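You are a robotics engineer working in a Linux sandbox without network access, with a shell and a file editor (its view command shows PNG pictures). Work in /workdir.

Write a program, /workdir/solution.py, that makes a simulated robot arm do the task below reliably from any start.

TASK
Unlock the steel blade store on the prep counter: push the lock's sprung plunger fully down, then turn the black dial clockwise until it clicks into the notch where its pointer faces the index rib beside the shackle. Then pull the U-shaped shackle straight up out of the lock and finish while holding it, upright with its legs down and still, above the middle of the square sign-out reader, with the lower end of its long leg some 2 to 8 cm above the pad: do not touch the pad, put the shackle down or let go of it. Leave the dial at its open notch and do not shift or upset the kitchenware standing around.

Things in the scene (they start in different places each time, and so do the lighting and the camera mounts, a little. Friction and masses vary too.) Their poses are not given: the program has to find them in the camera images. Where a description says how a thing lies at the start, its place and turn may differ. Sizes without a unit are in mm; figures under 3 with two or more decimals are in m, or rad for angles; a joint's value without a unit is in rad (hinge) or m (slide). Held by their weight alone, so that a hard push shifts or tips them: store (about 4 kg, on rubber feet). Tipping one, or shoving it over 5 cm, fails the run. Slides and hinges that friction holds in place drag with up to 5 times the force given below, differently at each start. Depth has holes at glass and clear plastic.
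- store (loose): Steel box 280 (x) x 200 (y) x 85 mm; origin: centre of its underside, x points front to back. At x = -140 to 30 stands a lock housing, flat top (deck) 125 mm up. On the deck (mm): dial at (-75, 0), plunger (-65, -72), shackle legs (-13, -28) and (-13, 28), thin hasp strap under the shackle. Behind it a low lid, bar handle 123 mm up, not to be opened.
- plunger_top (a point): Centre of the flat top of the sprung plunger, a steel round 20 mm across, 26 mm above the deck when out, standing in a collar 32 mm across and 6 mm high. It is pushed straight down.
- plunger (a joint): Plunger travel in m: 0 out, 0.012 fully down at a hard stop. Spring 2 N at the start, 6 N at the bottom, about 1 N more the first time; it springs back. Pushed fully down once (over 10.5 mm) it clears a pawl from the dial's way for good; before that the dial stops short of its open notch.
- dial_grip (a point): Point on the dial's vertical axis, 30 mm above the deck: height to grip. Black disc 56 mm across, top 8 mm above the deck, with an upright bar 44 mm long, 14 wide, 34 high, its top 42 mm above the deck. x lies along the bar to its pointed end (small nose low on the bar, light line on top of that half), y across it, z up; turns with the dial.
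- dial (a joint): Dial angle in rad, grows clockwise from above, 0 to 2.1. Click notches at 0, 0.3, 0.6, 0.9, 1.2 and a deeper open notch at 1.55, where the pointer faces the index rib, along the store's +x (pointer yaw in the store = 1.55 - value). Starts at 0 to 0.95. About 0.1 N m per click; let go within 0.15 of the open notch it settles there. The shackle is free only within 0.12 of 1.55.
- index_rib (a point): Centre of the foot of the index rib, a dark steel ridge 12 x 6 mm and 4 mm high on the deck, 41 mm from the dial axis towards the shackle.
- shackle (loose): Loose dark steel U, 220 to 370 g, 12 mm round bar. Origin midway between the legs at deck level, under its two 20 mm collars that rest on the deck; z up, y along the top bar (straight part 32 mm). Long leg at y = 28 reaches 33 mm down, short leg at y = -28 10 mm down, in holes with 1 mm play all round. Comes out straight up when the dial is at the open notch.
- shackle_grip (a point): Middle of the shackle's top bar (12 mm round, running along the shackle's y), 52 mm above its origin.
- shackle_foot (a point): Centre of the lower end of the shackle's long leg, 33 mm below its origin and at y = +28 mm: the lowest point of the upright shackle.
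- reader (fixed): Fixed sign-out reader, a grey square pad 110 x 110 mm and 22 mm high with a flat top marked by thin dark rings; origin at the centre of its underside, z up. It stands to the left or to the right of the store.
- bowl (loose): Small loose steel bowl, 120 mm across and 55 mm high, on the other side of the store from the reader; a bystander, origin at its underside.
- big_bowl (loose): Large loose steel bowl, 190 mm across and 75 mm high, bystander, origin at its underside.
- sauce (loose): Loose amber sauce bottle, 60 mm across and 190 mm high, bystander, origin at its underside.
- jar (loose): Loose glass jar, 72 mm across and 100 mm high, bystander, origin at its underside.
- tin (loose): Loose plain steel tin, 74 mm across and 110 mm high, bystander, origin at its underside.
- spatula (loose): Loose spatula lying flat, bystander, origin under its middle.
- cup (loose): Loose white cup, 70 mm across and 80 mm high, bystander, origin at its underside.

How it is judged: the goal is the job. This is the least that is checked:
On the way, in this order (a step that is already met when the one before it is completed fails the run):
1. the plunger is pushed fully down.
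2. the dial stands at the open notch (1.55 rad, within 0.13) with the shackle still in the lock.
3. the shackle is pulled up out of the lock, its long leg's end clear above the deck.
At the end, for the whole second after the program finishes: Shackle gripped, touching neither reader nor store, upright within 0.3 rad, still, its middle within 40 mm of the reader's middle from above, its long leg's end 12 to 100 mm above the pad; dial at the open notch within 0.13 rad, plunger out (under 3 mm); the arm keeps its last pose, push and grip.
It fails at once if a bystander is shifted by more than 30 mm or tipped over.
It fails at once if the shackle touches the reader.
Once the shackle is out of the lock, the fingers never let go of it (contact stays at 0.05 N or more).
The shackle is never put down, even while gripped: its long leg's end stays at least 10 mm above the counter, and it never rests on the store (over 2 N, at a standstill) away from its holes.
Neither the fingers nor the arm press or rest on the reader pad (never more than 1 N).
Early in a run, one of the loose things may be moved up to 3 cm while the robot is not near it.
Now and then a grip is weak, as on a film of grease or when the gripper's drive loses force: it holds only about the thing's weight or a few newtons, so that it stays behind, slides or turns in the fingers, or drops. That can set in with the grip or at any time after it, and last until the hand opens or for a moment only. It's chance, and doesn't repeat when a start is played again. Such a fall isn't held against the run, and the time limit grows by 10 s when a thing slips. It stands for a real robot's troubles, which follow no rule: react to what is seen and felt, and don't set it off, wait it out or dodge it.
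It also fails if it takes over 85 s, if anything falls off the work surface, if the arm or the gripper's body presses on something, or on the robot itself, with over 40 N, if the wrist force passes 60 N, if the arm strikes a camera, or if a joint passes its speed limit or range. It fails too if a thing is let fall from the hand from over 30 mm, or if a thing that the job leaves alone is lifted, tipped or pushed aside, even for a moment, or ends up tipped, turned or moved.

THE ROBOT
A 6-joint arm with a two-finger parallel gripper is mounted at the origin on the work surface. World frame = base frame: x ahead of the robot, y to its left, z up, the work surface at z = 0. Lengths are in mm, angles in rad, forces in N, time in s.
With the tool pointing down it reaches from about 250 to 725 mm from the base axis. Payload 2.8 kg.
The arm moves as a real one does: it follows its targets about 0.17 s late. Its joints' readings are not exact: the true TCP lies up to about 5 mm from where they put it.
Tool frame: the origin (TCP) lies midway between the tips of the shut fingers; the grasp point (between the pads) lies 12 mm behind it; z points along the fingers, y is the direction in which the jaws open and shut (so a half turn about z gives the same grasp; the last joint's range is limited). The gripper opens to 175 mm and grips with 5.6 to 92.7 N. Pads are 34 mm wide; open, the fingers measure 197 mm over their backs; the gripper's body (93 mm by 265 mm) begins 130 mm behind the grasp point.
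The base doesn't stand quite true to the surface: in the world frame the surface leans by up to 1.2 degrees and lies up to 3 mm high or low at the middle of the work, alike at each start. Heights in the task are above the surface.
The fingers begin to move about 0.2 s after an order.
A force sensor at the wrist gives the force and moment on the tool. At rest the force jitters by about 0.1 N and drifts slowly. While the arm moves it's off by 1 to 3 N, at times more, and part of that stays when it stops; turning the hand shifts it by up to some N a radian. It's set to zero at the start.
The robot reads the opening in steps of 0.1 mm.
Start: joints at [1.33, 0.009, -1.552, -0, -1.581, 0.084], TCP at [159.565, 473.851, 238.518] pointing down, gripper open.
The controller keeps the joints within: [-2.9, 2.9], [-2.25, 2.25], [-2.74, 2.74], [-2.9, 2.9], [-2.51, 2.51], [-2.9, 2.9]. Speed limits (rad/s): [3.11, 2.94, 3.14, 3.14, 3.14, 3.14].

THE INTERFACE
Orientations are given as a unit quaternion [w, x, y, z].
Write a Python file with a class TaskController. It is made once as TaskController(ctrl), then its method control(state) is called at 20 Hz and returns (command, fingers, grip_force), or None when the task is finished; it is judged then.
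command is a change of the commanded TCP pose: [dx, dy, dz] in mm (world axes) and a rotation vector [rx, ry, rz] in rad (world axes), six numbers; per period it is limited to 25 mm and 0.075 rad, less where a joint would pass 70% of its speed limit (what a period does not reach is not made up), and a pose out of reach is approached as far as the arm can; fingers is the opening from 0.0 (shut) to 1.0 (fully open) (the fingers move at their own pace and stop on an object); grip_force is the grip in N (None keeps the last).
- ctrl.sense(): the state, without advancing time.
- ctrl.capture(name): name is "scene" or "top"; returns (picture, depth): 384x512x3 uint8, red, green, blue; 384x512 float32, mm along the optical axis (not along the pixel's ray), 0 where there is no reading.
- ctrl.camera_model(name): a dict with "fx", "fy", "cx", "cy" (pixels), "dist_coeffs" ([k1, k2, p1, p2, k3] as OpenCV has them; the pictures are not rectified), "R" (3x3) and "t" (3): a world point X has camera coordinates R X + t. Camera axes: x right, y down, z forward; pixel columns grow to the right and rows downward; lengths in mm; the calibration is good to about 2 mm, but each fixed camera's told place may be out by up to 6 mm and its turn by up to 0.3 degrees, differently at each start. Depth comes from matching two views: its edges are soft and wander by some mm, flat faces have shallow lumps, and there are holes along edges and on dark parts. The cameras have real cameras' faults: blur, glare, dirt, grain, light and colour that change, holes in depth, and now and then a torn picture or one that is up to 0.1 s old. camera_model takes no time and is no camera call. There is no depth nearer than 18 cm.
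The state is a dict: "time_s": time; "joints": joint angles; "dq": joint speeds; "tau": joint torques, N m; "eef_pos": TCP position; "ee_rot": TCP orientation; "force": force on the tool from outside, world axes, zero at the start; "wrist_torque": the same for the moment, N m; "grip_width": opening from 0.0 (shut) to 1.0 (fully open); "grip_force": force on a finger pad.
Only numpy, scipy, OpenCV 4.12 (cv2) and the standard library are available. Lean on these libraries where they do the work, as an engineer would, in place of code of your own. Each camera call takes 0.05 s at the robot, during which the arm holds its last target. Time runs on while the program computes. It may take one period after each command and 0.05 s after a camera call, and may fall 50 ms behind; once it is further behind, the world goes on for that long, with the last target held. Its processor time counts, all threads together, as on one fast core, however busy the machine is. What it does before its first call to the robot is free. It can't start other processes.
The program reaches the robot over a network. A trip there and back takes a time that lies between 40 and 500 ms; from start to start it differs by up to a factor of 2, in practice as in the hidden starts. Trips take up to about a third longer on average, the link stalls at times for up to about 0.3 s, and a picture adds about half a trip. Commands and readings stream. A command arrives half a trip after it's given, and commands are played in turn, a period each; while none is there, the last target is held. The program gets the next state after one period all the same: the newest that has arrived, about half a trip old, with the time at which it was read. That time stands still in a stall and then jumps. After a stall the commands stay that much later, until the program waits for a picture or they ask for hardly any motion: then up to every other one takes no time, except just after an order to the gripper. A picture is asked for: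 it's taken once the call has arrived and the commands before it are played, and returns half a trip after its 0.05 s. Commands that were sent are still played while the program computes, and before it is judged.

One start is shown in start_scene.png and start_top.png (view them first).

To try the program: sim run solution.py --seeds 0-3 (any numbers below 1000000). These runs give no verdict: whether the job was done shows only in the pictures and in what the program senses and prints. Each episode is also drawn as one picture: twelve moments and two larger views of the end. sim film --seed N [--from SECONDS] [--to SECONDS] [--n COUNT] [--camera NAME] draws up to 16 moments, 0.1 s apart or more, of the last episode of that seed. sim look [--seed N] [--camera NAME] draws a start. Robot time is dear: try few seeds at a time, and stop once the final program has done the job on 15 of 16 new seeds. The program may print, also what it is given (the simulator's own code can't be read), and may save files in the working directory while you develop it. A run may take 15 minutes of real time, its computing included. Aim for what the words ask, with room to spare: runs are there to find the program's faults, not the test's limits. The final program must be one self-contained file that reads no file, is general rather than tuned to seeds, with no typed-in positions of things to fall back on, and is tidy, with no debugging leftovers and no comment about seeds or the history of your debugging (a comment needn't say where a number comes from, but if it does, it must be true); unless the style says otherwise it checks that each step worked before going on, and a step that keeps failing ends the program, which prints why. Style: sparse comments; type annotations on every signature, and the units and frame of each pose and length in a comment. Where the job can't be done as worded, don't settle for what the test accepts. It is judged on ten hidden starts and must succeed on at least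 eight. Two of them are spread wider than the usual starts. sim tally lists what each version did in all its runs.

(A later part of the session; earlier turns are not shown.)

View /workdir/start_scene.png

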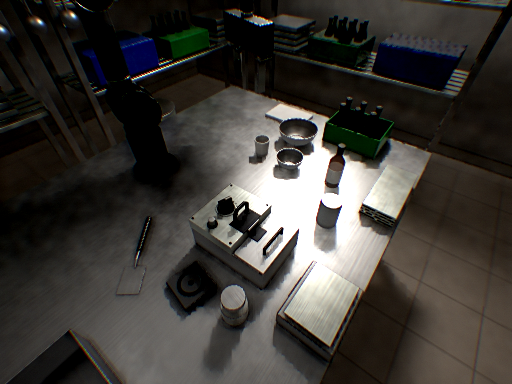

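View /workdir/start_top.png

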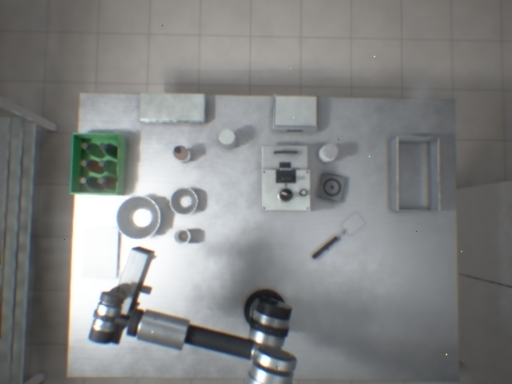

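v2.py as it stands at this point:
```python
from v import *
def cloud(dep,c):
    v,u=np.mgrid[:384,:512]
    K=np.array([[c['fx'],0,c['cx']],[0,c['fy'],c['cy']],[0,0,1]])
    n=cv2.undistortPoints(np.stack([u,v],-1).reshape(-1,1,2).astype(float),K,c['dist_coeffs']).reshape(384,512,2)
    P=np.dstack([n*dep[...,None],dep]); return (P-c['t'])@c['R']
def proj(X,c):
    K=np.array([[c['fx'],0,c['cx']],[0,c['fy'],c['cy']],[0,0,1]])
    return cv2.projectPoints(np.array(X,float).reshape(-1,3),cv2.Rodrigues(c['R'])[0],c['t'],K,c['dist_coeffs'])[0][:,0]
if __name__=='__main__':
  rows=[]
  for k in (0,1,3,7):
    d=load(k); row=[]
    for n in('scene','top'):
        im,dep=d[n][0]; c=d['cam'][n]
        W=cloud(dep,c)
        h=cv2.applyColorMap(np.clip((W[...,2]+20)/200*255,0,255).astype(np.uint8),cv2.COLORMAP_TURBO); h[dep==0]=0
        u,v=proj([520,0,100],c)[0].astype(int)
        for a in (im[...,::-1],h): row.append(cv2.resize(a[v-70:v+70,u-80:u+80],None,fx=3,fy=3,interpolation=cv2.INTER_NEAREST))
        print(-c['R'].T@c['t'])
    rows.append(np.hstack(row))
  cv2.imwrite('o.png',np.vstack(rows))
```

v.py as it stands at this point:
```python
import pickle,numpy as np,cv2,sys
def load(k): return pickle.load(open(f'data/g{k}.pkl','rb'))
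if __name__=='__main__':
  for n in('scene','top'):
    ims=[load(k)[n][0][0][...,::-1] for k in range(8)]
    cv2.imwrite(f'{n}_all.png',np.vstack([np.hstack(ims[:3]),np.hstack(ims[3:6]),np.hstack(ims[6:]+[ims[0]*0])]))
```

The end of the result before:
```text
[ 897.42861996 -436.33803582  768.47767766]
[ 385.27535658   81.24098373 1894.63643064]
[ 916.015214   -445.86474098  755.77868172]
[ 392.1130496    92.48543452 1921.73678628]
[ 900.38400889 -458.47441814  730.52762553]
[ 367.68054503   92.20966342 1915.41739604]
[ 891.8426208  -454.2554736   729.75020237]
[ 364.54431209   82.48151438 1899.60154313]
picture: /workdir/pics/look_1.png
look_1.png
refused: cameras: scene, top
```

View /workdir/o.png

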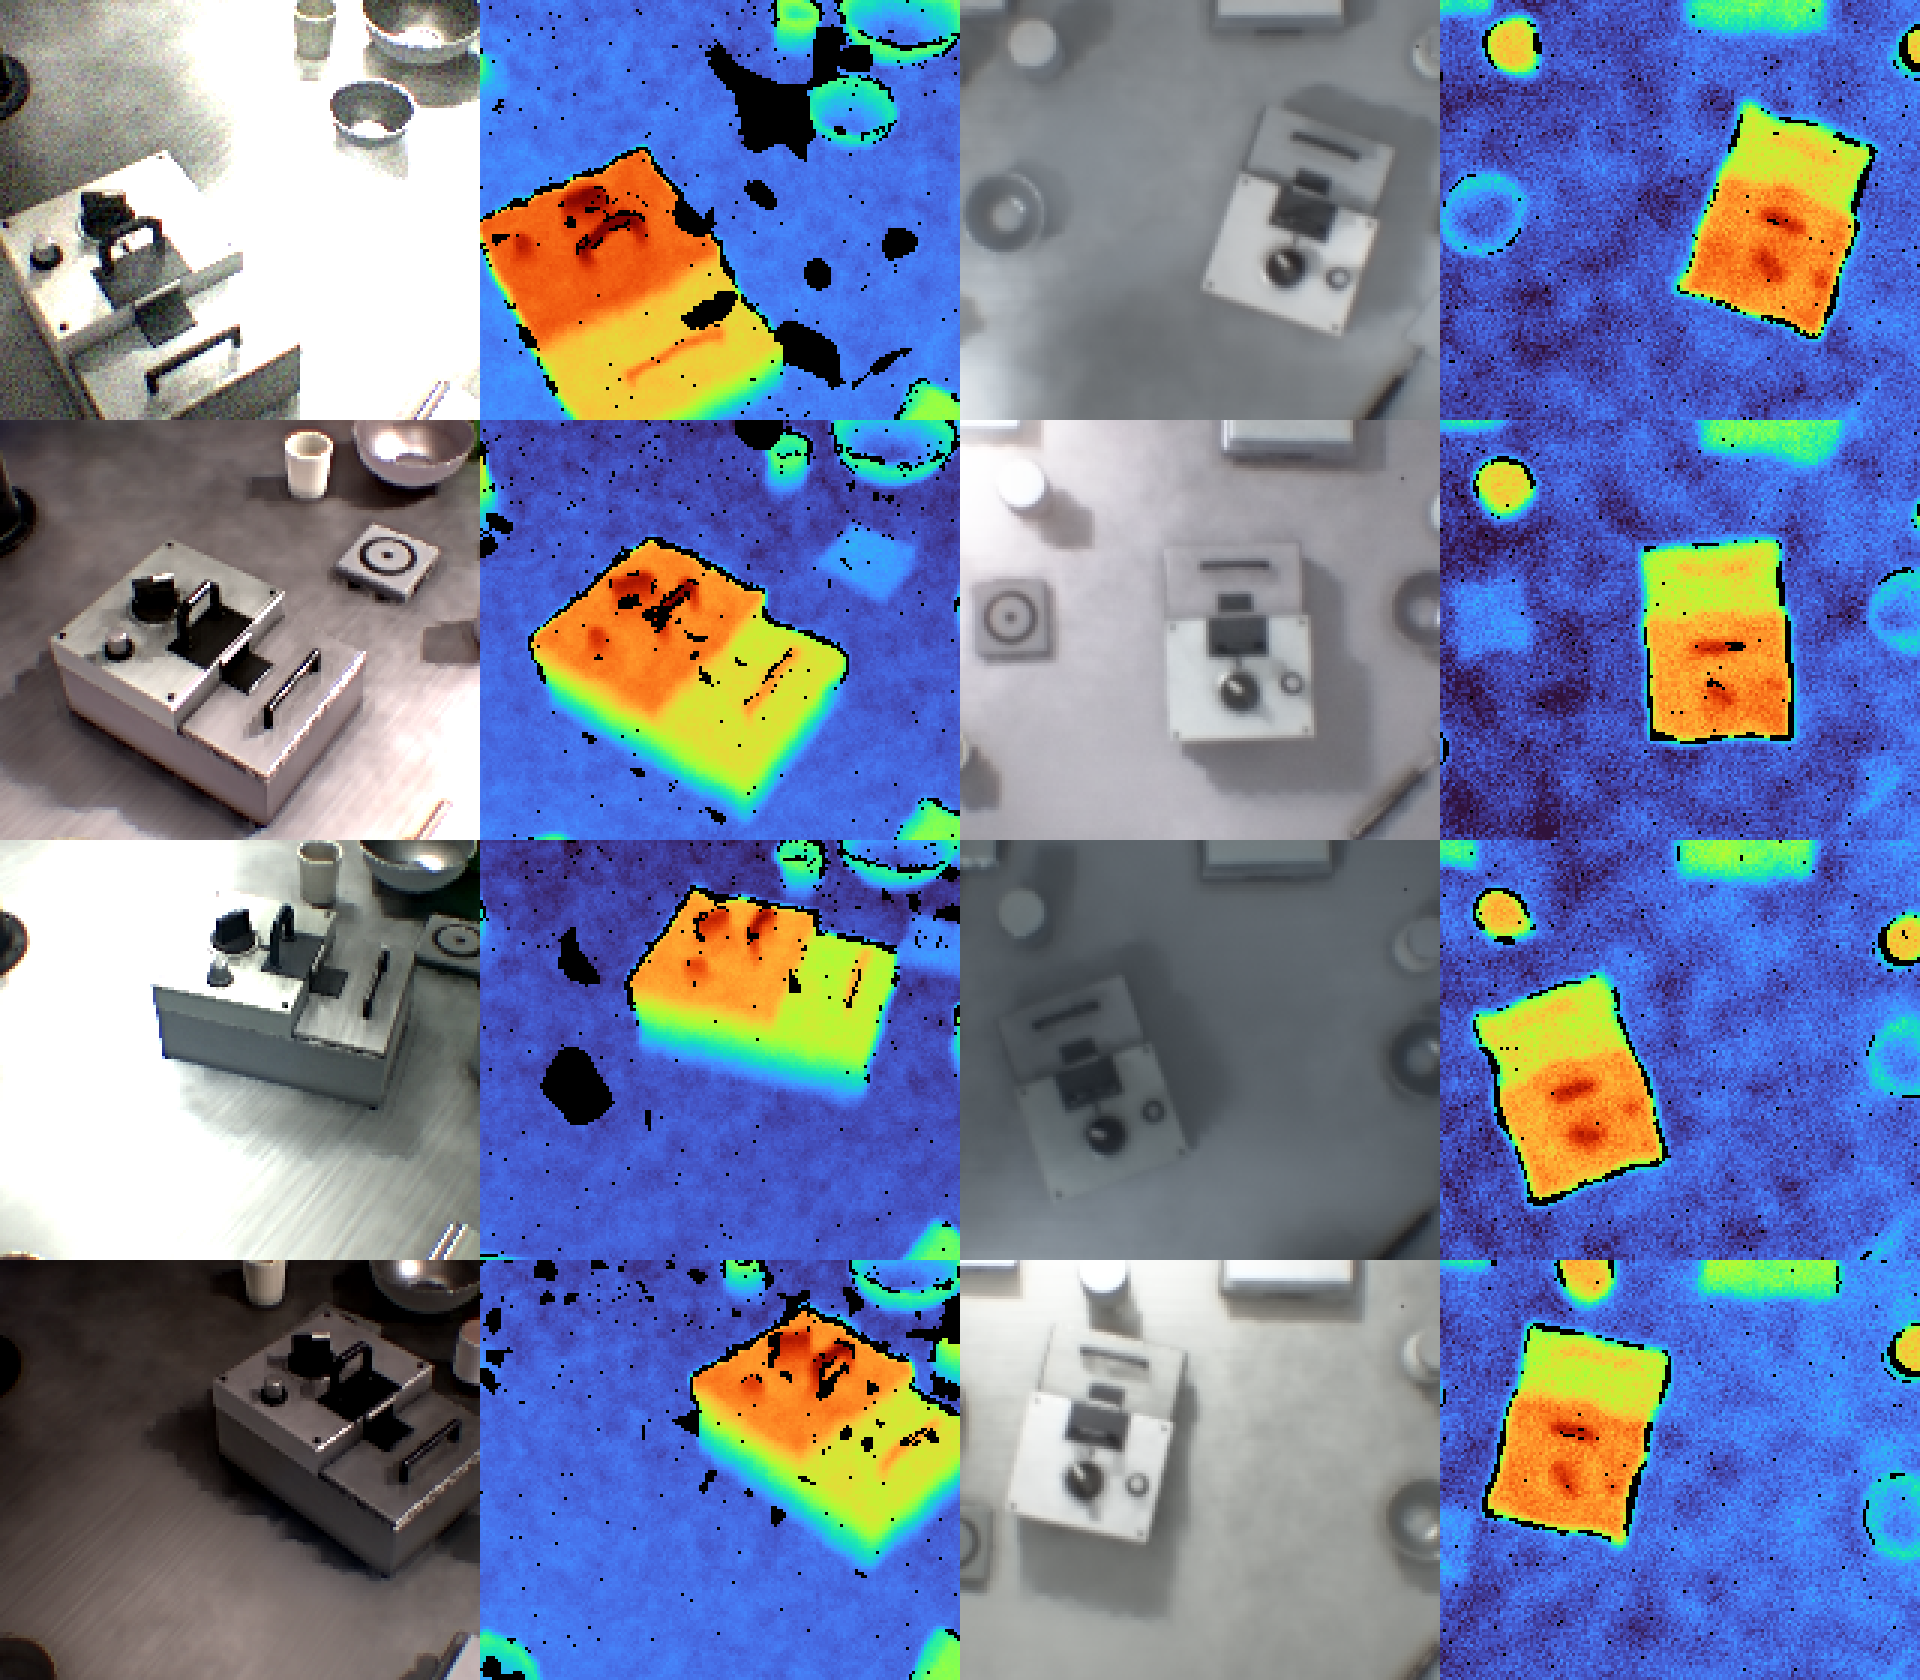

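```bash
cd /workdir; cat > v3.py <<'E'
from v2 import *
from scipy.optimize import least_squares
import time
def rot(a): return np.array([[np.cos(a),-np.sin(a)],[np.sin(a),np.cos(a)]])
def plane(W,ok):
    m=ok&(W[...,0]>200)&(W[...,0]<800)&(abs(W[...,1])<500)&(abs(W[...,2])<40)
    P=W[m][::3];A=np.c_[P[:,:2],np.ones(len(P))];k=np.ones(len(P),bool)
    for tol in(20,12,8,8):
        c=np.linalg.lstsq(A[k],P[k,2],rcond=None)[0];k=abs(A@c-P[:,2])<tol
    return c,np.std((A@c-P[:,2])[k])
def coarse(W,ok,c):
    h=W[...,2]-W[...,:2]@c[:2]-c[2]
    G=6;i=((W[...,0]-0)/G).astype(int);j=((W[...,1]+600)/G).astype(int)
    m=ok&(i>=0)&(i<160)&(j>=0)&(j<200)
    H=np.zeros((160,200),np.float32);np.maximum.at(H,(i[m],j[m]),np.minimum(h[m],135));H=cv2.medianBlur(H,3)
    g=np.stack(np.mgrid[-32:33,-32:33],-1)*G;best=(1e99,)
    for a in np.arange(-1.2,1.2,.05):
        L=g@rot(a);x,y=L[...,0],L[...,1]
        T=np.where((abs(x)<140)&(abs(y)<100),np.where(x<30,125,90),0).astype(np.float32)
        M=((abs(x)<160)&(abs(y)<120)).astype(np.float32)
        r=cv2.matchTemplate(H,T,cv2.TM_SQDIFF,mask=M)/M.sum();v,_,l,_=cv2.minMaxLoc(r)
        if v<best[0]:best=(v,(l[1]+32.5)*G,(l[0]+32.5)*G-600,a)
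    return best
def box(L,lo,hi):
    q=np.maximum(np.array(lo)-L,L-np.array(hi));return np.linalg.norm(np.maximum(q,0),axis=1)+np.minimum(q.max(1),0)
def fit(W,ok,c,p):
    P=W[ok].copy();P[:,2]-=P[:,:2]@c[:2]+c[2]
    loc=lambda p,P:np.c_[(P[:,:2]-p[:2])@rot(p[2]),P[:,2]-p[3]]
    L=loc(p,P);P=P[(abs(L[:,0])<180)&(abs(L[:,1])<140)&(L[:,2]>20)&(L[:,2]<135)]
    def f(p):
        L=loc(p,P);return np.minimum(box(L,[-140,-100,-50],[30,100,125]),box(L,[-140,-100,-50],[140,100,LID]))
    r=least_squares(f,p,loss='cauchy',f_scale=3,x_scale=[1,1,.01,1]);L=loc(r.x,P)
    return r.x,np.median(abs(r.fun)),np.median(L[(L[:,0]>45)&(L[:,0]<80)&(abs(L[:,1])>40)&(abs(L[:,1])<85),2])
LID=88
if __name__=='__main__':
  np.set_printoptions(precision=3,suppress=True);out=[]
  for k in range(8):
    d=load(k);print(k)
    for n in('top','scene'):
      for f in(0,1):
        im,dep=d[n][f];W=cloud(dep,d['cam'][n]);c,s=plane(W,dep>0)
        if n=='top':
            t=time.time();b=coarse(W,dep>0,c);p=np.array([*b[1:],0]);ct=c
        print(n,c*[1000,1000,0],round(c@[500,0,1],1),round(s,1),np.array(b) if n=='top' else '',*fit(W,dep>0,c,p))
    g=np.stack(np.mgrid[170:-170:-1,120:-120:-1],-1).astype(float);X=g@rot(p[2]).T+p[:2]
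    X=np.dstack([X,X@ct[:2]+ct[2]+125]);uv=proj(X,d['cam']['top']).reshape(*g.shape).astype(np.float32)
    im=np.mean([a[0] for a in d['top']],0).astype(np.float32);r=cv2.remap(im,uv,None,cv2.INTER_CUBIC)
    out.append(cv2.resize(cv2.normalize(r,None,0,255,cv2.NORM_MINMAX),None,fx=2,fy=2)[...,::-1])
  cv2.imwrite('o.png',np.vstack([np.hstack(out[:4]),np.hstack(out[4:])]).clip(0,255).astype(np.uint8))
E
python3 v3.py
```

View /workdir/o.png

```text
0
top [  2.945 -14.937  -0.   ] -0.1 4.2 [ 449.156  513.    -135.      -0.3  ] [ 517.112 -139.828   -0.339    3.15 ] 4.3953355795467175 90.20543876820291
top [  1.516 -14.675   0.   ] 0.9 4.1 [ 484.917  519.    -141.      -0.35 ] [ 520.549 -140.908   -0.333    3.014] 4.688615959823927 91.3787360608419
scene [ -0.515 -15.191   0.   ] 10.7 2.4  [ 507.397 -141.332   -0.336    3.354] 1.971476268477943 89.3242291708665
scene [ -0.022 -15.483   0.   ] 10.6 2.4  [ 507.379 -140.652   -0.338    3.225] 1.9104421234601183 88.8160695678981
1
top [  6.621 -20.481  -0.   ] -2.4 4.2 [457.042 513.    -45.      0.05 ] [513.332 -53.914   0.109   2.518] 4.731989612794138 92.39759252505013
top [  4.666 -21.009  -0.   ] -2.6 4.2 [501.566 513.    -45.      0.1  ] [516.893 -52.214   0.101   2.062] 4.802005758923492 91.60665647154316
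scene [  5.899 -21.094  -0.   ] 2.9 2.5  [510.049 -43.197   0.063   2.872] 2.0282835356054534 89.71643940023473
scene [  4.995 -20.485   0.   ] 3.1 2.4  [510.331 -43.479   0.059   2.888] 2.1815931397448054 90.71150190597577
2
top [  1.597 -20.886  -0.   ] -0.4 4.2 [467.602 531.    -15.      0.3  ] [538.593 -12.483   0.283   0.855] 4.479363109773665 91.2756733548993
top [  1.205 -19.169  -0.   ] -0.3 4.2 [505.353 537.    -15.      0.3  ] [543.564 -19.615   0.318   1.407] 4.883582838650433 92.17774740208623
scene [  0.492 -17.724   0.   ] 5.9 2.4  [538.024 -16.066   0.27    2.812] 2.027365086797005 90.60052993028228
scene [  1.21  -17.753   0.   ] 5.8 2.4  [537.597 -15.809   0.272   3.271] 1.9694773286975398 88.96839326503078
3
top [  7.64  -13.473  -0.   ] 1.1 4.2 [413.43 477.   159.     0.3 ] [484.097 159.884   0.331   1.715] 5.39910441926488 93.9846997501739
top [  4.68  -14.459  -0.   ] 1.5 4.2 [503.996 483.    159.      0.3  ] [482.108 161.206   0.3     1.723] 5.005311688050838 93.36800257238095
scene [  4.466 -15.43   -0.   ] -1.5 2.3  [480.834 147.538   0.314   2.478] 2.0380911398288077 89.79765816501984
scene [  4.262 -15.805  -0.   ] -1.6 2.3  [481.237 147.341   0.309   2.582] 2.086965746491707 89.80149945751626
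4
top [  9.201 -18.271   0.   ] 6.8 4.2 [442.621 603.    -39.     -0.3  ] [608.91  -36.655  -0.303   1.275] 4.5248182426161705 92.05350186566913
top [  7.216 -20.2     0.   ] 6.1 4.2 [496.323 603.    -39.     -0.3  ] [607.042 -44.574  -0.258   2.74 ] 5.071340840703584 95.04060745265573
scene [  4.665 -13.488  -0.   ] -0.7 2.5  [594.427 -34.007  -0.286   3.878] 1.6968470634761275 88.81463394387279
scene [  4.431 -13.74   -0.   ] -0.8 2.4  [594.288 -33.932  -0.29    3.642] 1.969530590156154 89.62979113223545
5
top [  3.201 -18.453   0.   ] 3.9 4.2 [463.473 597.    -15.     -0.15 ] [602.365 -13.676  -0.167  -0.172] 5.281693074933486 93.09318389055568
top [  3.824 -20.136   0.   ] 4.0 4.2 [395.55 597.   -15.    -0.15] [603.936 -14.907  -0.162  -0.596] 4.992087454562203 92.07026621616049
scene [  1.642 -20.388   0.   ] 4.6 2.4  [599.339 -16.342  -0.151   2.908] 1.811645989466232 89.74097807572721
scene [  2.169 -20.09    0.   ] 4.6 2.4  [599.28  -16.254  -0.149   3.007] 1.95384361361344 89.77244956144442
6
top [  4.997 -22.915   0.   ] 5.1 4.1 [449.995 549.    -87.      0.35 ] [555.452 -91.696   0.337   3.013] 4.208980730669246 87.12316779227606
top [  7.31  -25.434   0.   ] 5.1 4.1 [507.051 555.    -87.      0.35 ] [551.626 -91.059   0.329   1.142] 4.523372677261989 85.39738357149491
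scene [  5.276 -18.674  -0.   ] 1.6 2.4  [552.954 -84.203   0.34    2.991] 1.998382469938882 89.4245776091216
scene [  5.636 -18.766  -0.   ] 1.5 2.4  [552.701 -84.162   0.342   3.178] 1.949778080654923 90.15898276222299
7
top [  9.952 -19.424  -0.   ] 5.0 4.2 [525.03 573.   147.    -0.2 ] [578.858 146.808  -0.182   0.907] 3.9857701506594765 89.72555724974
top [  9.936 -20.352   0.   ] 5.3 4.2 [400.067 573.    147.     -0.2  ] [578.646 146.206  -0.206   0.616] 4.290338766521259 91.70041648619389
scene [  1.589 -17.348   0.   ] 4.9 2.3  [573.383 151.899  -0.198   3.115] 2.0701336000766304 90.34895086865357
scene [  0.818 -17.607   0.   ] 4.8 2.3  [573.551 151.667  -0.199   3.543] 1.8399368652458534 89.80040061076157
```

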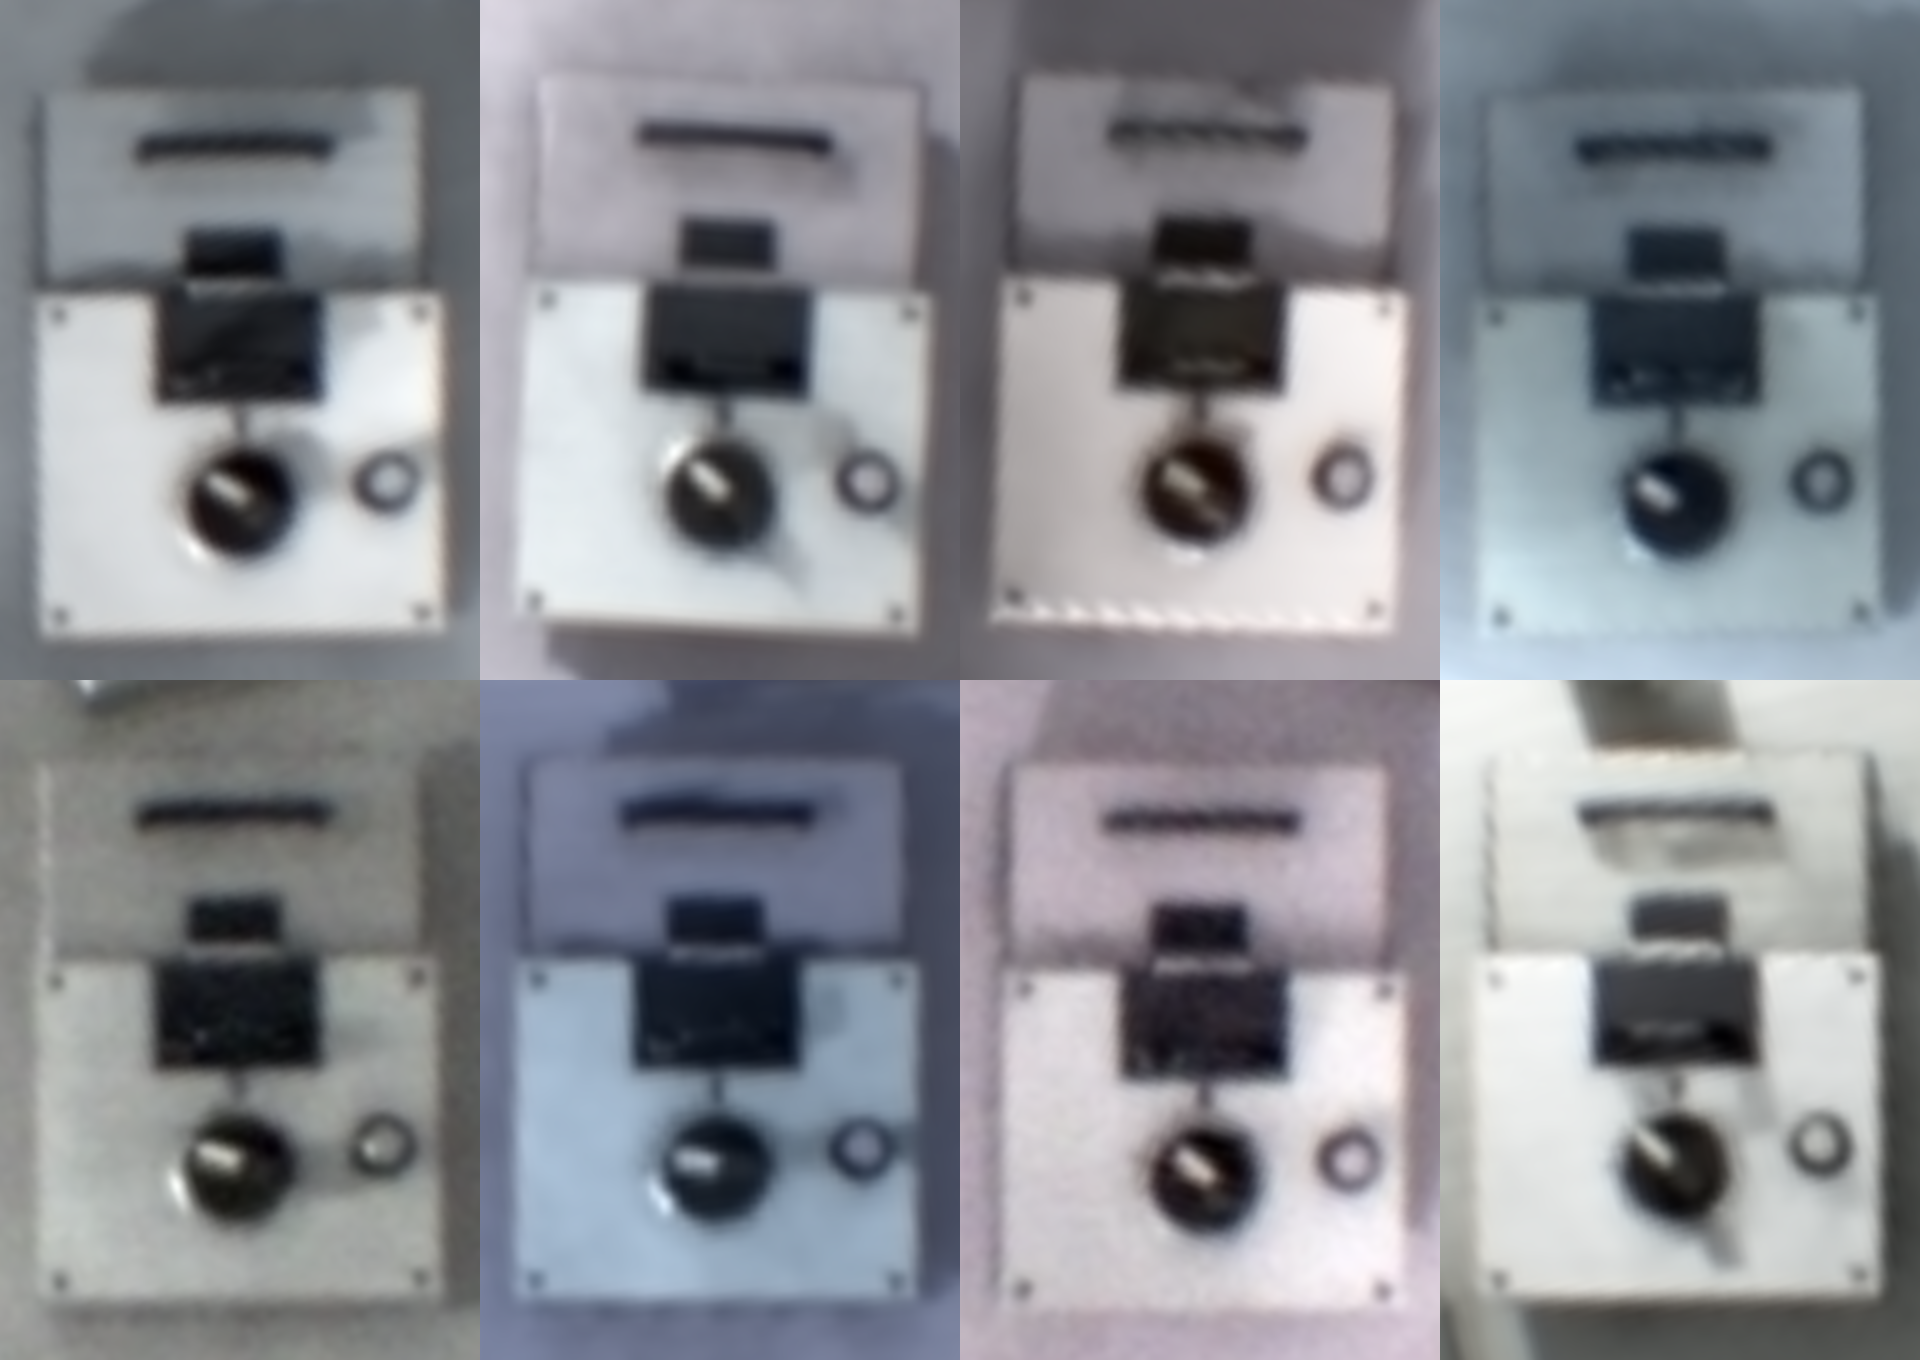

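```bash
cd /workdir; cat > vision.py <<'E'
"""Unlock the blade store and hold its shackle over the sign-out reader.

Lengths are in mm, angles in rad, forces in N, times in s. Frames: "world" is the robot's base
frame; "store" has its origin at the centre of the store's underside, x front to back, z up.
"""
from __future__ import annotations

from dataclasses import dataclass, replace
from typing import Any, Callable, Generator, Optional

import cv2
import numpy as np
from scipy import ndimage, optimize
from scipy.spatial.transform import Rotation

Array = np.ndarray
Command = tuple[Array, float, float]
Steps = Generator[Command, None, Any]

# Store geometry: mm, store frame.
DECK = 125.0
LID = 90.0
DIAL = np.array([-75.0, 0.0, DECK])
PLUNGER_TOP = np.array([-65.0, -72.0, DECK + 26.0])
SHACKLE_BAR = np.array([-13.0, 0.0, DECK + 52.0])
DIAL_BAR_TOP = 42.0  # mm above the deck
OPEN_NOTCH = 1.55  # rad
READER_HEIGHT = 22.0  # mm above the counter


class StepFailed(Exception):
    """A step could not be done; the message says why."""


def turn_z(angle: float) -> Array:
    return Rotation.from_rotvec([0.0, 0.0, angle]).as_matrix()


@dataclass(frozen=True)
class Frame:
    """A frame standing on the counter."""

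    origin: Array  # mm, world
    yaw: float  # rad, about the counter's normal
    lean: Array  # rotation that takes world z to the counter's normal

    @property
    def axes(self) -> Array:
        return self.lean @ turn_z(self.yaw)

    def to_world(self, local: Array) -> Array:
        return np.asarray(local) @ self.axes.T + self.origin

    def to_local(self, world: Array) -> Array:
        return (world - self.origin) @ self.axes

    def moved(self, shift: Array, turn: float = 0.0) -> Frame:
        """This frame shifted (mm, own axes) and turned (rad)."""
        return replace(self, origin=self.to_world(shift), yaw=self.yaw + turn)


class View:
    """One picture with its depth."""

    def __init__(self, model: dict, picture: Array, depth: Array) -> None:
        self.model = model
        self.grey = picture.astype(np.float32).mean(axis=2)
        self.matrix = np.array([[model["fx"], 0, model["cx"]], [0, model["fy"], model["cy"]], [0, 0, 1.0]])
        rows, columns = np.nonzero(depth > 0)
        pixels = np.stack([columns, rows], axis=1).astype(np.float32)[:, None]
        rays = cv2.undistortPoints(pixels, self.matrix, np.asarray(model["dist_coeffs"]))[:, 0]
        distance = depth[rows, columns]
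        self.points = (np.c_[rays * distance[:, None], distance] - model["t"]) @ model["R"]  # mm, world

    def sample(self, points: Array) -> Array:
        """Brightness at points (mm, world)."""
        camera = points.reshape(-1, 3) @ self.model["R"].T + self.model["t"]
        x, y = camera[:, 0] / camera[:, 2], camera[:, 1] / camera[:, 2]
        k1, k2, p1, p2, k3 = self.model["dist_coeffs"]
        r2 = x * x + y * y
        gain = 1 + r2 * (k1 + r2 * (k2 + r2 * k3))
        u = self.model["fx"] * (x * gain + 2 * p1 * x * y + p2 * (r2 + 2 * x * x)) + self.model["cx"]
        v = self.model["fy"] * (y * gain + p1 * (r2 + 2 * y * y) + 2 * p2 * x * y) + self.model["cy"]
        return ndimage.map_coordinates(self.grey, [v, u], order=1, mode="nearest").reshape(points.shape[:-1])


def grid(xs: Array, ys: Array, z: float) -> Array:
    x, y = np.meshgrid(xs, ys, indexing="ij")
    return np.dstack([x, y, np.full(x.shape, z)])


def band_pass(image: Array, fine: float, coarse: float) -> Array:
    image = image.astype(np.float32)
    return cv2.GaussianBlur(image, (0, 0), fine) - cv2.GaussianBlur(image, (0, 0), coarse)


def find_counter(view: View) -> Frame:
    """The counter's plane, with its origin under the robot's base."""
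    x, y, z = view.points.T
    points = view.points[(x > 200) & (x < 800) & (np.abs(y) < 500) & (np.abs(z) < 40)][::3]
    if len(points) < 500:
        raise StepFailed("the counter is not in the depth picture")
    basis = np.c_[points[:, :2], np.ones(len(points))]
    inliers = np.ones(len(points), bool)
    for tolerance in (20.0, 12.0, 8.0, 8.0):
        plane = np.linalg.lstsq(basis[inliers], points[inliers, 2], rcond=None)[0]
        inliers = np.abs(basis @ plane - points[:, 2]) < tolerance
    lean = Rotation.from_rotvec([plane[1], -plane[0], 0.0]).as_matrix()
    return Frame(np.array([0.0, 0.0, plane[2]]), 0.0, lean)


def search_store(top: View, counter: Frame) -> Frame:
    """Rough store pose: its stepped shape matched against a height map of the counter."""
    cell, corner, shape = 8.0, np.array([80.0, -640.0]), (120, 160)  # mm, counter frame; cells
    points = counter.to_local(top.points)
    index = np.rint((points[:, :2] - corner) / cell).astype(int)
    inside = ((index >= 0) & (index < shape)).all(axis=1)
    heights = np.zeros(shape, np.float32)
    np.maximum.at(heights, tuple(index[inside].T), np.minimum(points[inside, 2], DECK + 10))
    heights = cv2.medianBlur(heights, 3)
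    span = np.arange(-24, 25) * cell
    matches = []
    for yaw in np.arange(-1.6, 1.6, 0.08):
        x, y, _ = np.moveaxis(grid(span, span, 0.0) @ turn_z(yaw), 2, 0)
        body = np.where((np.abs(x) < 140) & (np.abs(y) < 100), np.where(x < 30, DECK, LID), 0.0)
        mask = ((np.abs(x) < 160) & (np.abs(y) < 120)).astype(np.float32)
        cost = cv2.matchTemplate(heights, body.astype(np.float32), cv2.TM_SQDIFF, mask=mask) / mask.sum()
        least, _, (column, row), _ = cv2.minMaxLoc(cost)
        matches.append((least, yaw, row, column))
    least, yaw, row, column = min(matches)
    if least > 40.0**2:
        raise StepFailed("nothing on the counter has the store's shape")
    return counter.moved(np.r_[corner + np.array([row, column]) * cell + span[-1], 0.0], yaw)


def match_deck(top: View, guess: Frame) -> Frame:
    """Store pose from the dark parts on its top, as the top camera sees them."""
    cell, margin = 2.0, 10  # mm; cells
    xs, ys = np.arange(-137.0, 122.0, cell), np.arange(-96.0, 97.0, cell)
    x, y, _ = np.moveaxis(grid(xs, ys, 0.0), 2, 0)
    from_plunger = np.hypot(x - PLUNGER_TOP[0], y - PLUNGER_TOP[1])
    dark = (np.hypot(x - DIAL[0], y) < 28) | ((from_plunger > 10) & (from_plunger < 17))
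    dark |= (x > -26) & (x < 30) & (np.abs(y) < 41)  # hasp
    dark |= (np.abs(x - 103) < 6) & (np.abs(y) < 48)  # lid handle
    dark |= np.hypot(np.abs(x + 55) - 75, np.abs(y) - 90) < 4  # corner screws
    pattern = band_pass(~dark, 1.3, 4.0)
    mask = ((x < 22) | ((x > 85) & (np.abs(y) < 65))).astype(np.float32)
    wide = grid(*(np.arange(-margin, len(s) + margin) * cell + s[0] for s in (xs, ys)), DECK)

    def best_shift(turn: float) -> tuple[float, Array]:
        image = band_pass(top.sample(guess.moved(np.zeros(3), turn).to_world(wide)), 0.7, 4.0)
        score = cv2.matchTemplate(image, pattern, cv2.TM_CCORR_NORMED, mask=mask)
        fine = cv2.resize(score, None, fx=5, fy=5, interpolation=cv2.INTER_CUBIC)
        _, best, _, (column, row) = cv2.minMaxLoc(fine)
        return best, np.r_[((np.array([row, column]) - 2) / 5 - margin) * cell, 0.0]

    rough = max(np.arange(-0.12, 0.13, 0.04), key=lambda turn: best_shift(turn)[0])
    turn = optimize.minimize_scalar(lambda turn: -best_shift(turn)[0], bounds=(rough - 0.04, rough + 0.04),
                                    method="bounded", options={"xatol": 0.003}).x
    score, shift = best_shift(turn)
    print('deck', round(score,2))
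    if score < 0.45:
        raise StepFailed("the store's deck is not recognised")
    return guess.moved(np.zeros(3), turn).moved(shift)


def box_distance(points: Array, low: list[float], high: list[float]) -> Array:
    outside = np.maximum(np.array(low) - points, points - np.array(high))
    return np.linalg.norm(np.maximum(outside, 0.0), axis=1) + np.minimum(outside.max(axis=1), 0.0)


def fit_body(scene: View, guess: Frame) -> Frame:
    """Store pose from its top and sides in the scene camera's depth."""
    store = guess
    for reach, scale in ((50.0, 8.0), (15.0, 3.0)):  # mm
        local = store.to_local(scene.points)
        x, y, z = local.T
        local = local[(np.abs(x) < 140 + reach) & (np.abs(y) < 100 + reach) & (z > 25) & (z < DECK + 12)]
        if len(local) < 500:
            raise StepFailed("the scene camera does not see the store")
        local = local[:: 1 + len(local) // 2500]

        def gaps(change: Array) -> Array:
            points = (local - change[:3]) @ turn_z(change[3])
            return np.minimum(box_distance(points, [-140, -100, -50], [30, 100, DECK]),
                              box_distance(points, [-140, -100, -50], [140, 100, LID]))

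        fit = optimize.least_squares(gaps, np.zeros(4), loss="cauchy", f_scale=scale,
                                     x_scale=[1, 1, 1, 0.01], ftol=1e-4, max_nfev=25)
        store = store.moved(fit.x[:3], fit.x[3])
    if np.median(np.abs(fit.fun)) > 4.0:
        raise StepFailed("the scene camera's depth does not fit the store")
    return store


def read_dial(top: View, store: Frame) -> float:
    """Dial value (rad) from the light line on its bar."""
    values = np.arange(-0.2, 2.3, 0.02)
    yaws, radii = np.meshgrid(OPEN_NOTCH - values, np.arange(7.0, 19.0), indexing="ij")
    line = DIAL + np.dstack([radii * np.cos(yaws), radii * np.sin(yaws), np.full(yaws.shape, DIAL_BAR_TOP)])
    brightness = top.sample(store.to_world(line)).mean(axis=1)
    weight = np.maximum(brightness - (brightness.max() + brightness.min()) / 2, 0.0)
    return float(np.average(values, weights=weight + 1e-9))


def find_reader(top: View, counter: Frame) -> Array:
    """Middle of the reader's pad (mm, world): a dark ring on a flat top of the right height."""
    cell = 2.5
    plane = grid(np.arange(150.0, 850.0, cell), np.arange(-650.0, 650.0, cell), READER_HEIGHT)
    image = band_pass(np.log(top.sample(counter.to_world(plane)) + 10.0), 0.7, 3.0)
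    span = np.arange(-18, 19) * cell
    radius = np.linalg.norm(grid(span, span, 0.0), axis=2)
    pattern = band_pass(~((np.abs(radius - 33) < 3.5) | (radius < 6)), 1.2, 3.0)
    score = cv2.matchTemplate(image, pattern, cv2.TM_CCOEFF_NORMED)
    points = counter.to_local(top.points)
    for _ in range(8):
        _, best, _, (column, row) = cv2.minMaxLoc(score)
        if best < 0.45:
            break
        middle = plane[row + 18, column + 18]
        heights = points[np.linalg.norm(points[:, :2] - middle[:2], axis=1) < 45, 2]
        print('reader',round(best,2),middle,np.percentile(heights, [10, 50, 90]))
        if len(heights) > 50 and np.abs(np.percentile(heights, [15, 85]) - READER_HEIGHT).max() < 15:
            return counter.to_world(middle)
        cv2.circle(score, (column, row), 16, 0.0, -1)
    raise StepFailed("the reader is not found")
E
cat > t1.py <<'E'
from vision import *
from v import load
import time,sys
np.set_printoptions(precision=2,suppress=True);out=[]
for k in range(8):
    d=load(k);print('---',k)
    for f in range(3):
        t=time.process_time()
        top=View(d['cam']['top'],*d['top'][f]);sc=View(d['cam']['scene'],*d['scene'][f]);t1=time.process_time()
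        c=find_counter(top);s=match_deck(top,search_store(top,c));t2=time.process_time();r=find_reader(top,c);t3=time.process_time()
        c2=find_counter(sc);b=fit_body(sc,replace(s,lean=c2.lean))
        print(s.to_world(DIAL),round(s.yaw,3),b.to_world(DIAL),round(b.yaw,3),'dial',round(read_dial(top,s),2),r,np.diff([t,t1,t2,t3,time.process_time()]))
    out.append(cv2.normalize(top.sample(c.to_world(grid(np.arange(-80,80,.5),np.arange(-80,80,.5),0)+c.to_local(r))),None,0,255,cv2.NORM_MINMAX))
cv2.imwrite('o.png',np.vstack([np.hstack(out[:4]),np.hstack(out[4:])]).clip(0,255).astype(np.uint8))
E
OMP_NUM_THREADS=1 python3 t1.py
```

View /workdir/o.png

```text
--- 0
deck 0.73
reader 0.77 [ 527.5 -420.    22. ] [16.22 23.54 31.17]
[ 442.72 -113.68  126.46] -0.333 [ 436.7  -115.52  139.81] -0.335 dial 0.41 [ 527.42 -419.61   28.27] [0.05 0.14 0.03 0.05]
deck 0.73
reader 0.78 [ 527.5 -420.    22. ] [16.45 23.16 31.04]
[ 442.94 -113.49  127.52] -0.333 [ 436.61 -114.73  139.6 ] -0.338 dial 0.4 [ 527.46 -419.63   29.13] [0.05 0.14 0.03 0.03]
deck 0.73
reader 0.78 [ 527.5 -420.    22. ] [12.46 20.95 29.7 ]
[ 442.81 -113.63  126.89] -0.335 [ 436.53 -114.31  139.85] -0.342 dial 0.41 [ 527.35 -419.59   29.01] [0.04 0.13 0.02 0.04]
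--- 1
deck 0.74
reader 0.8 [542.5 282.5  22. ] [15.02 21.5  28.35]
[436.87 -52.93 123.34] 0.058 [434.79 -46.86 130.38] 0.065 dial 0.58 [542.36 282.93  14.13] [0.05 0.12 0.02 0.03]
deck 0.74
reader 0.8 [542.5 282.5  22. ] [16.7  25.52 32.92]
[436.34 -53.06 123.2 ] 0.06 [435.23 -46.98 130.64] 0.061 dial 0.61 [542.41 282.93  13.61] [0.04 0.12 0.02 0.03]
deck 0.74
reader 0.79 [542.5 282.5  22. ] [15.03 23.46 30.51]
[436.27 -53.1  123.55] 0.061 [434.93 -46.74 130.31] 0.065 dial 0.61 [542.39 282.93  13.93] [0.05 0.12 0.02 0.03]
--- 2
deck 0.72
reader 0.79 [ 510.  -432.5   22. ] [11.81 22.36 31.07]
[464.94 -35.63 125.33] 0.261 [465.71 -35.14 133.48] 0.272 dial 0.36 [ 509.96 -431.94   30.66] [0.04 0.13 0.02 0.03]
deck 0.72
reader 0.79 [ 510.  -432.5   22. ] [15.5  24.72 35.56]
[464.9  -35.49 125.34] 0.262 [465.06 -35.11 133.71] 0.274 dial 0.36 [ 509.97 -431.99   29.98] [0.04 0.12 0.02 0.03]
deck 0.71
reader 0.79 [ 510.  -432.5   22. ] [17.33 26.78 34.44]
[464.71 -35.5  125.14] 0.263 [465.07 -35.07 133.35] 0.272 dial 0.38 [ 509.92 -431.96   30.17] [0.05 0.14 0.02 0.03]
--- 3
deck 0.74
reader 0.81 [580.  432.5  22. ] [12.55 21.09 28.78]
[405.02 136.44 123.52] 0.313 [409.17 125.01 122.68] 0.317 dial 0.46 [579.84 432.79  17.85] [0.05 0.13 0.02 0.04]
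deck 0.73
reader 0.81 [580.  432.5  22. ] [14.37 22.21 29.02]
[404.99 136.5  124.13] 0.312 [409.3  125.2  122.71] 0.312 dial 0.45 [579.91 432.79  17.66] [0.05 0.13 0.02 0.04]
deck 0.74
reader 0.81 [580.  432.5  22. ] [14.15 21.37 27.73]
[404.81 136.43 124.42] 0.315 [408.48 125.01 123.03] 0.313 dial 0.47 [579.89 432.76  18.55] [0.05 0.15 0.02 0.03]
--- 4
deck 0.73
reader 0.8 [ 585.  -352.5   22. ] [14.13 25.12 33.21]
[532.6  -15.74 132.43] -0.282 [522.02 -12.09 127.37] -0.284 dial 0.25 [ 584.74 -351.99   36.04] [0.05 0.13 0.02 0.03]
deck 0.73
reader 0.81 [ 585.  -352.5   22. ] [14.41 24.84 33.03]
[532.72 -15.95 131.67] -0.286 [522.03 -11.75 127.14] -0.289 dial 0.24 [ 584.8  -351.94   35.81] [0.05 0.13 0.03 0.03]
deck 0.75
reader 0.8 [ 585.  -352.5   22. ] [15.68 22.99 30.78]
[532.35 -15.75 132.29] -0.281 [521.54 -11.5  127.73] -0.289 dial 0.27 [ 584.78 -352.01   35.65] [0.04 0.14 0.02 0.03]
--- 5
deck 0.73
reader 0.81 [ 587.5 -265.    22. ] [16.56 25.56 33.41]
[524.3   -2.   129.06] -0.149 [524.96  -4.12 131.83] -0.148 dial 0.08 [ 587.42 -264.53   31.09] [0.04 0.13 0.02 0.03]
deck 0.73
reader 0.81 [ 587.5 -265.    22. ] [14.44 22.51 30.68]
[524.56  -2.22 129.18] -0.154 [525.04  -4.27 131.74] -0.146 dial 0.06 [ 587.4  -264.48   31.68] [0.05 0.14 0.02 0.03]
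deck 0.73
reader 0.81 [ 587.5 -265.    22. ] [17.66 25.49 32.53]
[524.22  -1.86 129.49] -0.147 [525.25  -4.21 131.92] -0.148 dial 0.08 [ 587.39 -264.55   31.31] [0.04 0.13 0.02 0.03]
--- 6
deck 0.77
reader 0.81 [532.5 297.5  22. ] [14.39 22.17 30.17]
[ 481.11 -115.86  132.7 ] 0.352 [ 481.82 -108.32  130.6 ] 0.342 dial 0.59 [532.4  297.96  20.44] [0.05 0.13 0.02 0.04]
deck 0.77
reader 0.8 [532.5 297.5  22. ] [14.8  21.81 28.93]
[ 481.62 -115.57  132.98] 0.349 [ 481.79 -108.43  130.71] 0.344 dial 0.56 [532.35 298.01  19.79] [0.04 0.13 0.02 0.03]
deck 0.77
reader 0.81 [532.5 297.5  22. ] [13.6  21.12 28.39]
[ 481.11 -115.8   132.88] 0.352 [ 481.08 -108.32  130.54] 0.342 dial 0.59 [532.4  297.96  20.43] [0.04 0.13 0.02 0.03]
--- 7
deck 0.75
reader 0.82 [415.  357.5  22. ] [12.05 19.55 26.66]
[502.61 163.96 126.84] -0.197 [499.78 167.63 129.04] -0.197 dial 0.74 [414.8  357.9   19.18] [0.04 0.13 0.02 0.03]
deck 0.75
reader 0.82 [415.  357.5  22. ] [10.24 17.93 26.43]
[502.56 164.02 127.06] -0.194 [500.06 167.38 129.03] -0.198 dial 0.75 [414.8  357.92  19.21] [0.04 0.13 0.02 0.03]
deck 0.75
reader 0.82 [415.  357.5  22. ] [ 8.63 15.99 23.62]
[502.48 164.   127.38] -0.195 [499.75 167.5  129.17] -0.197 dial 0.75 [414.85 357.89  19.92] [0.05 0.13 0.02 0.03]
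```

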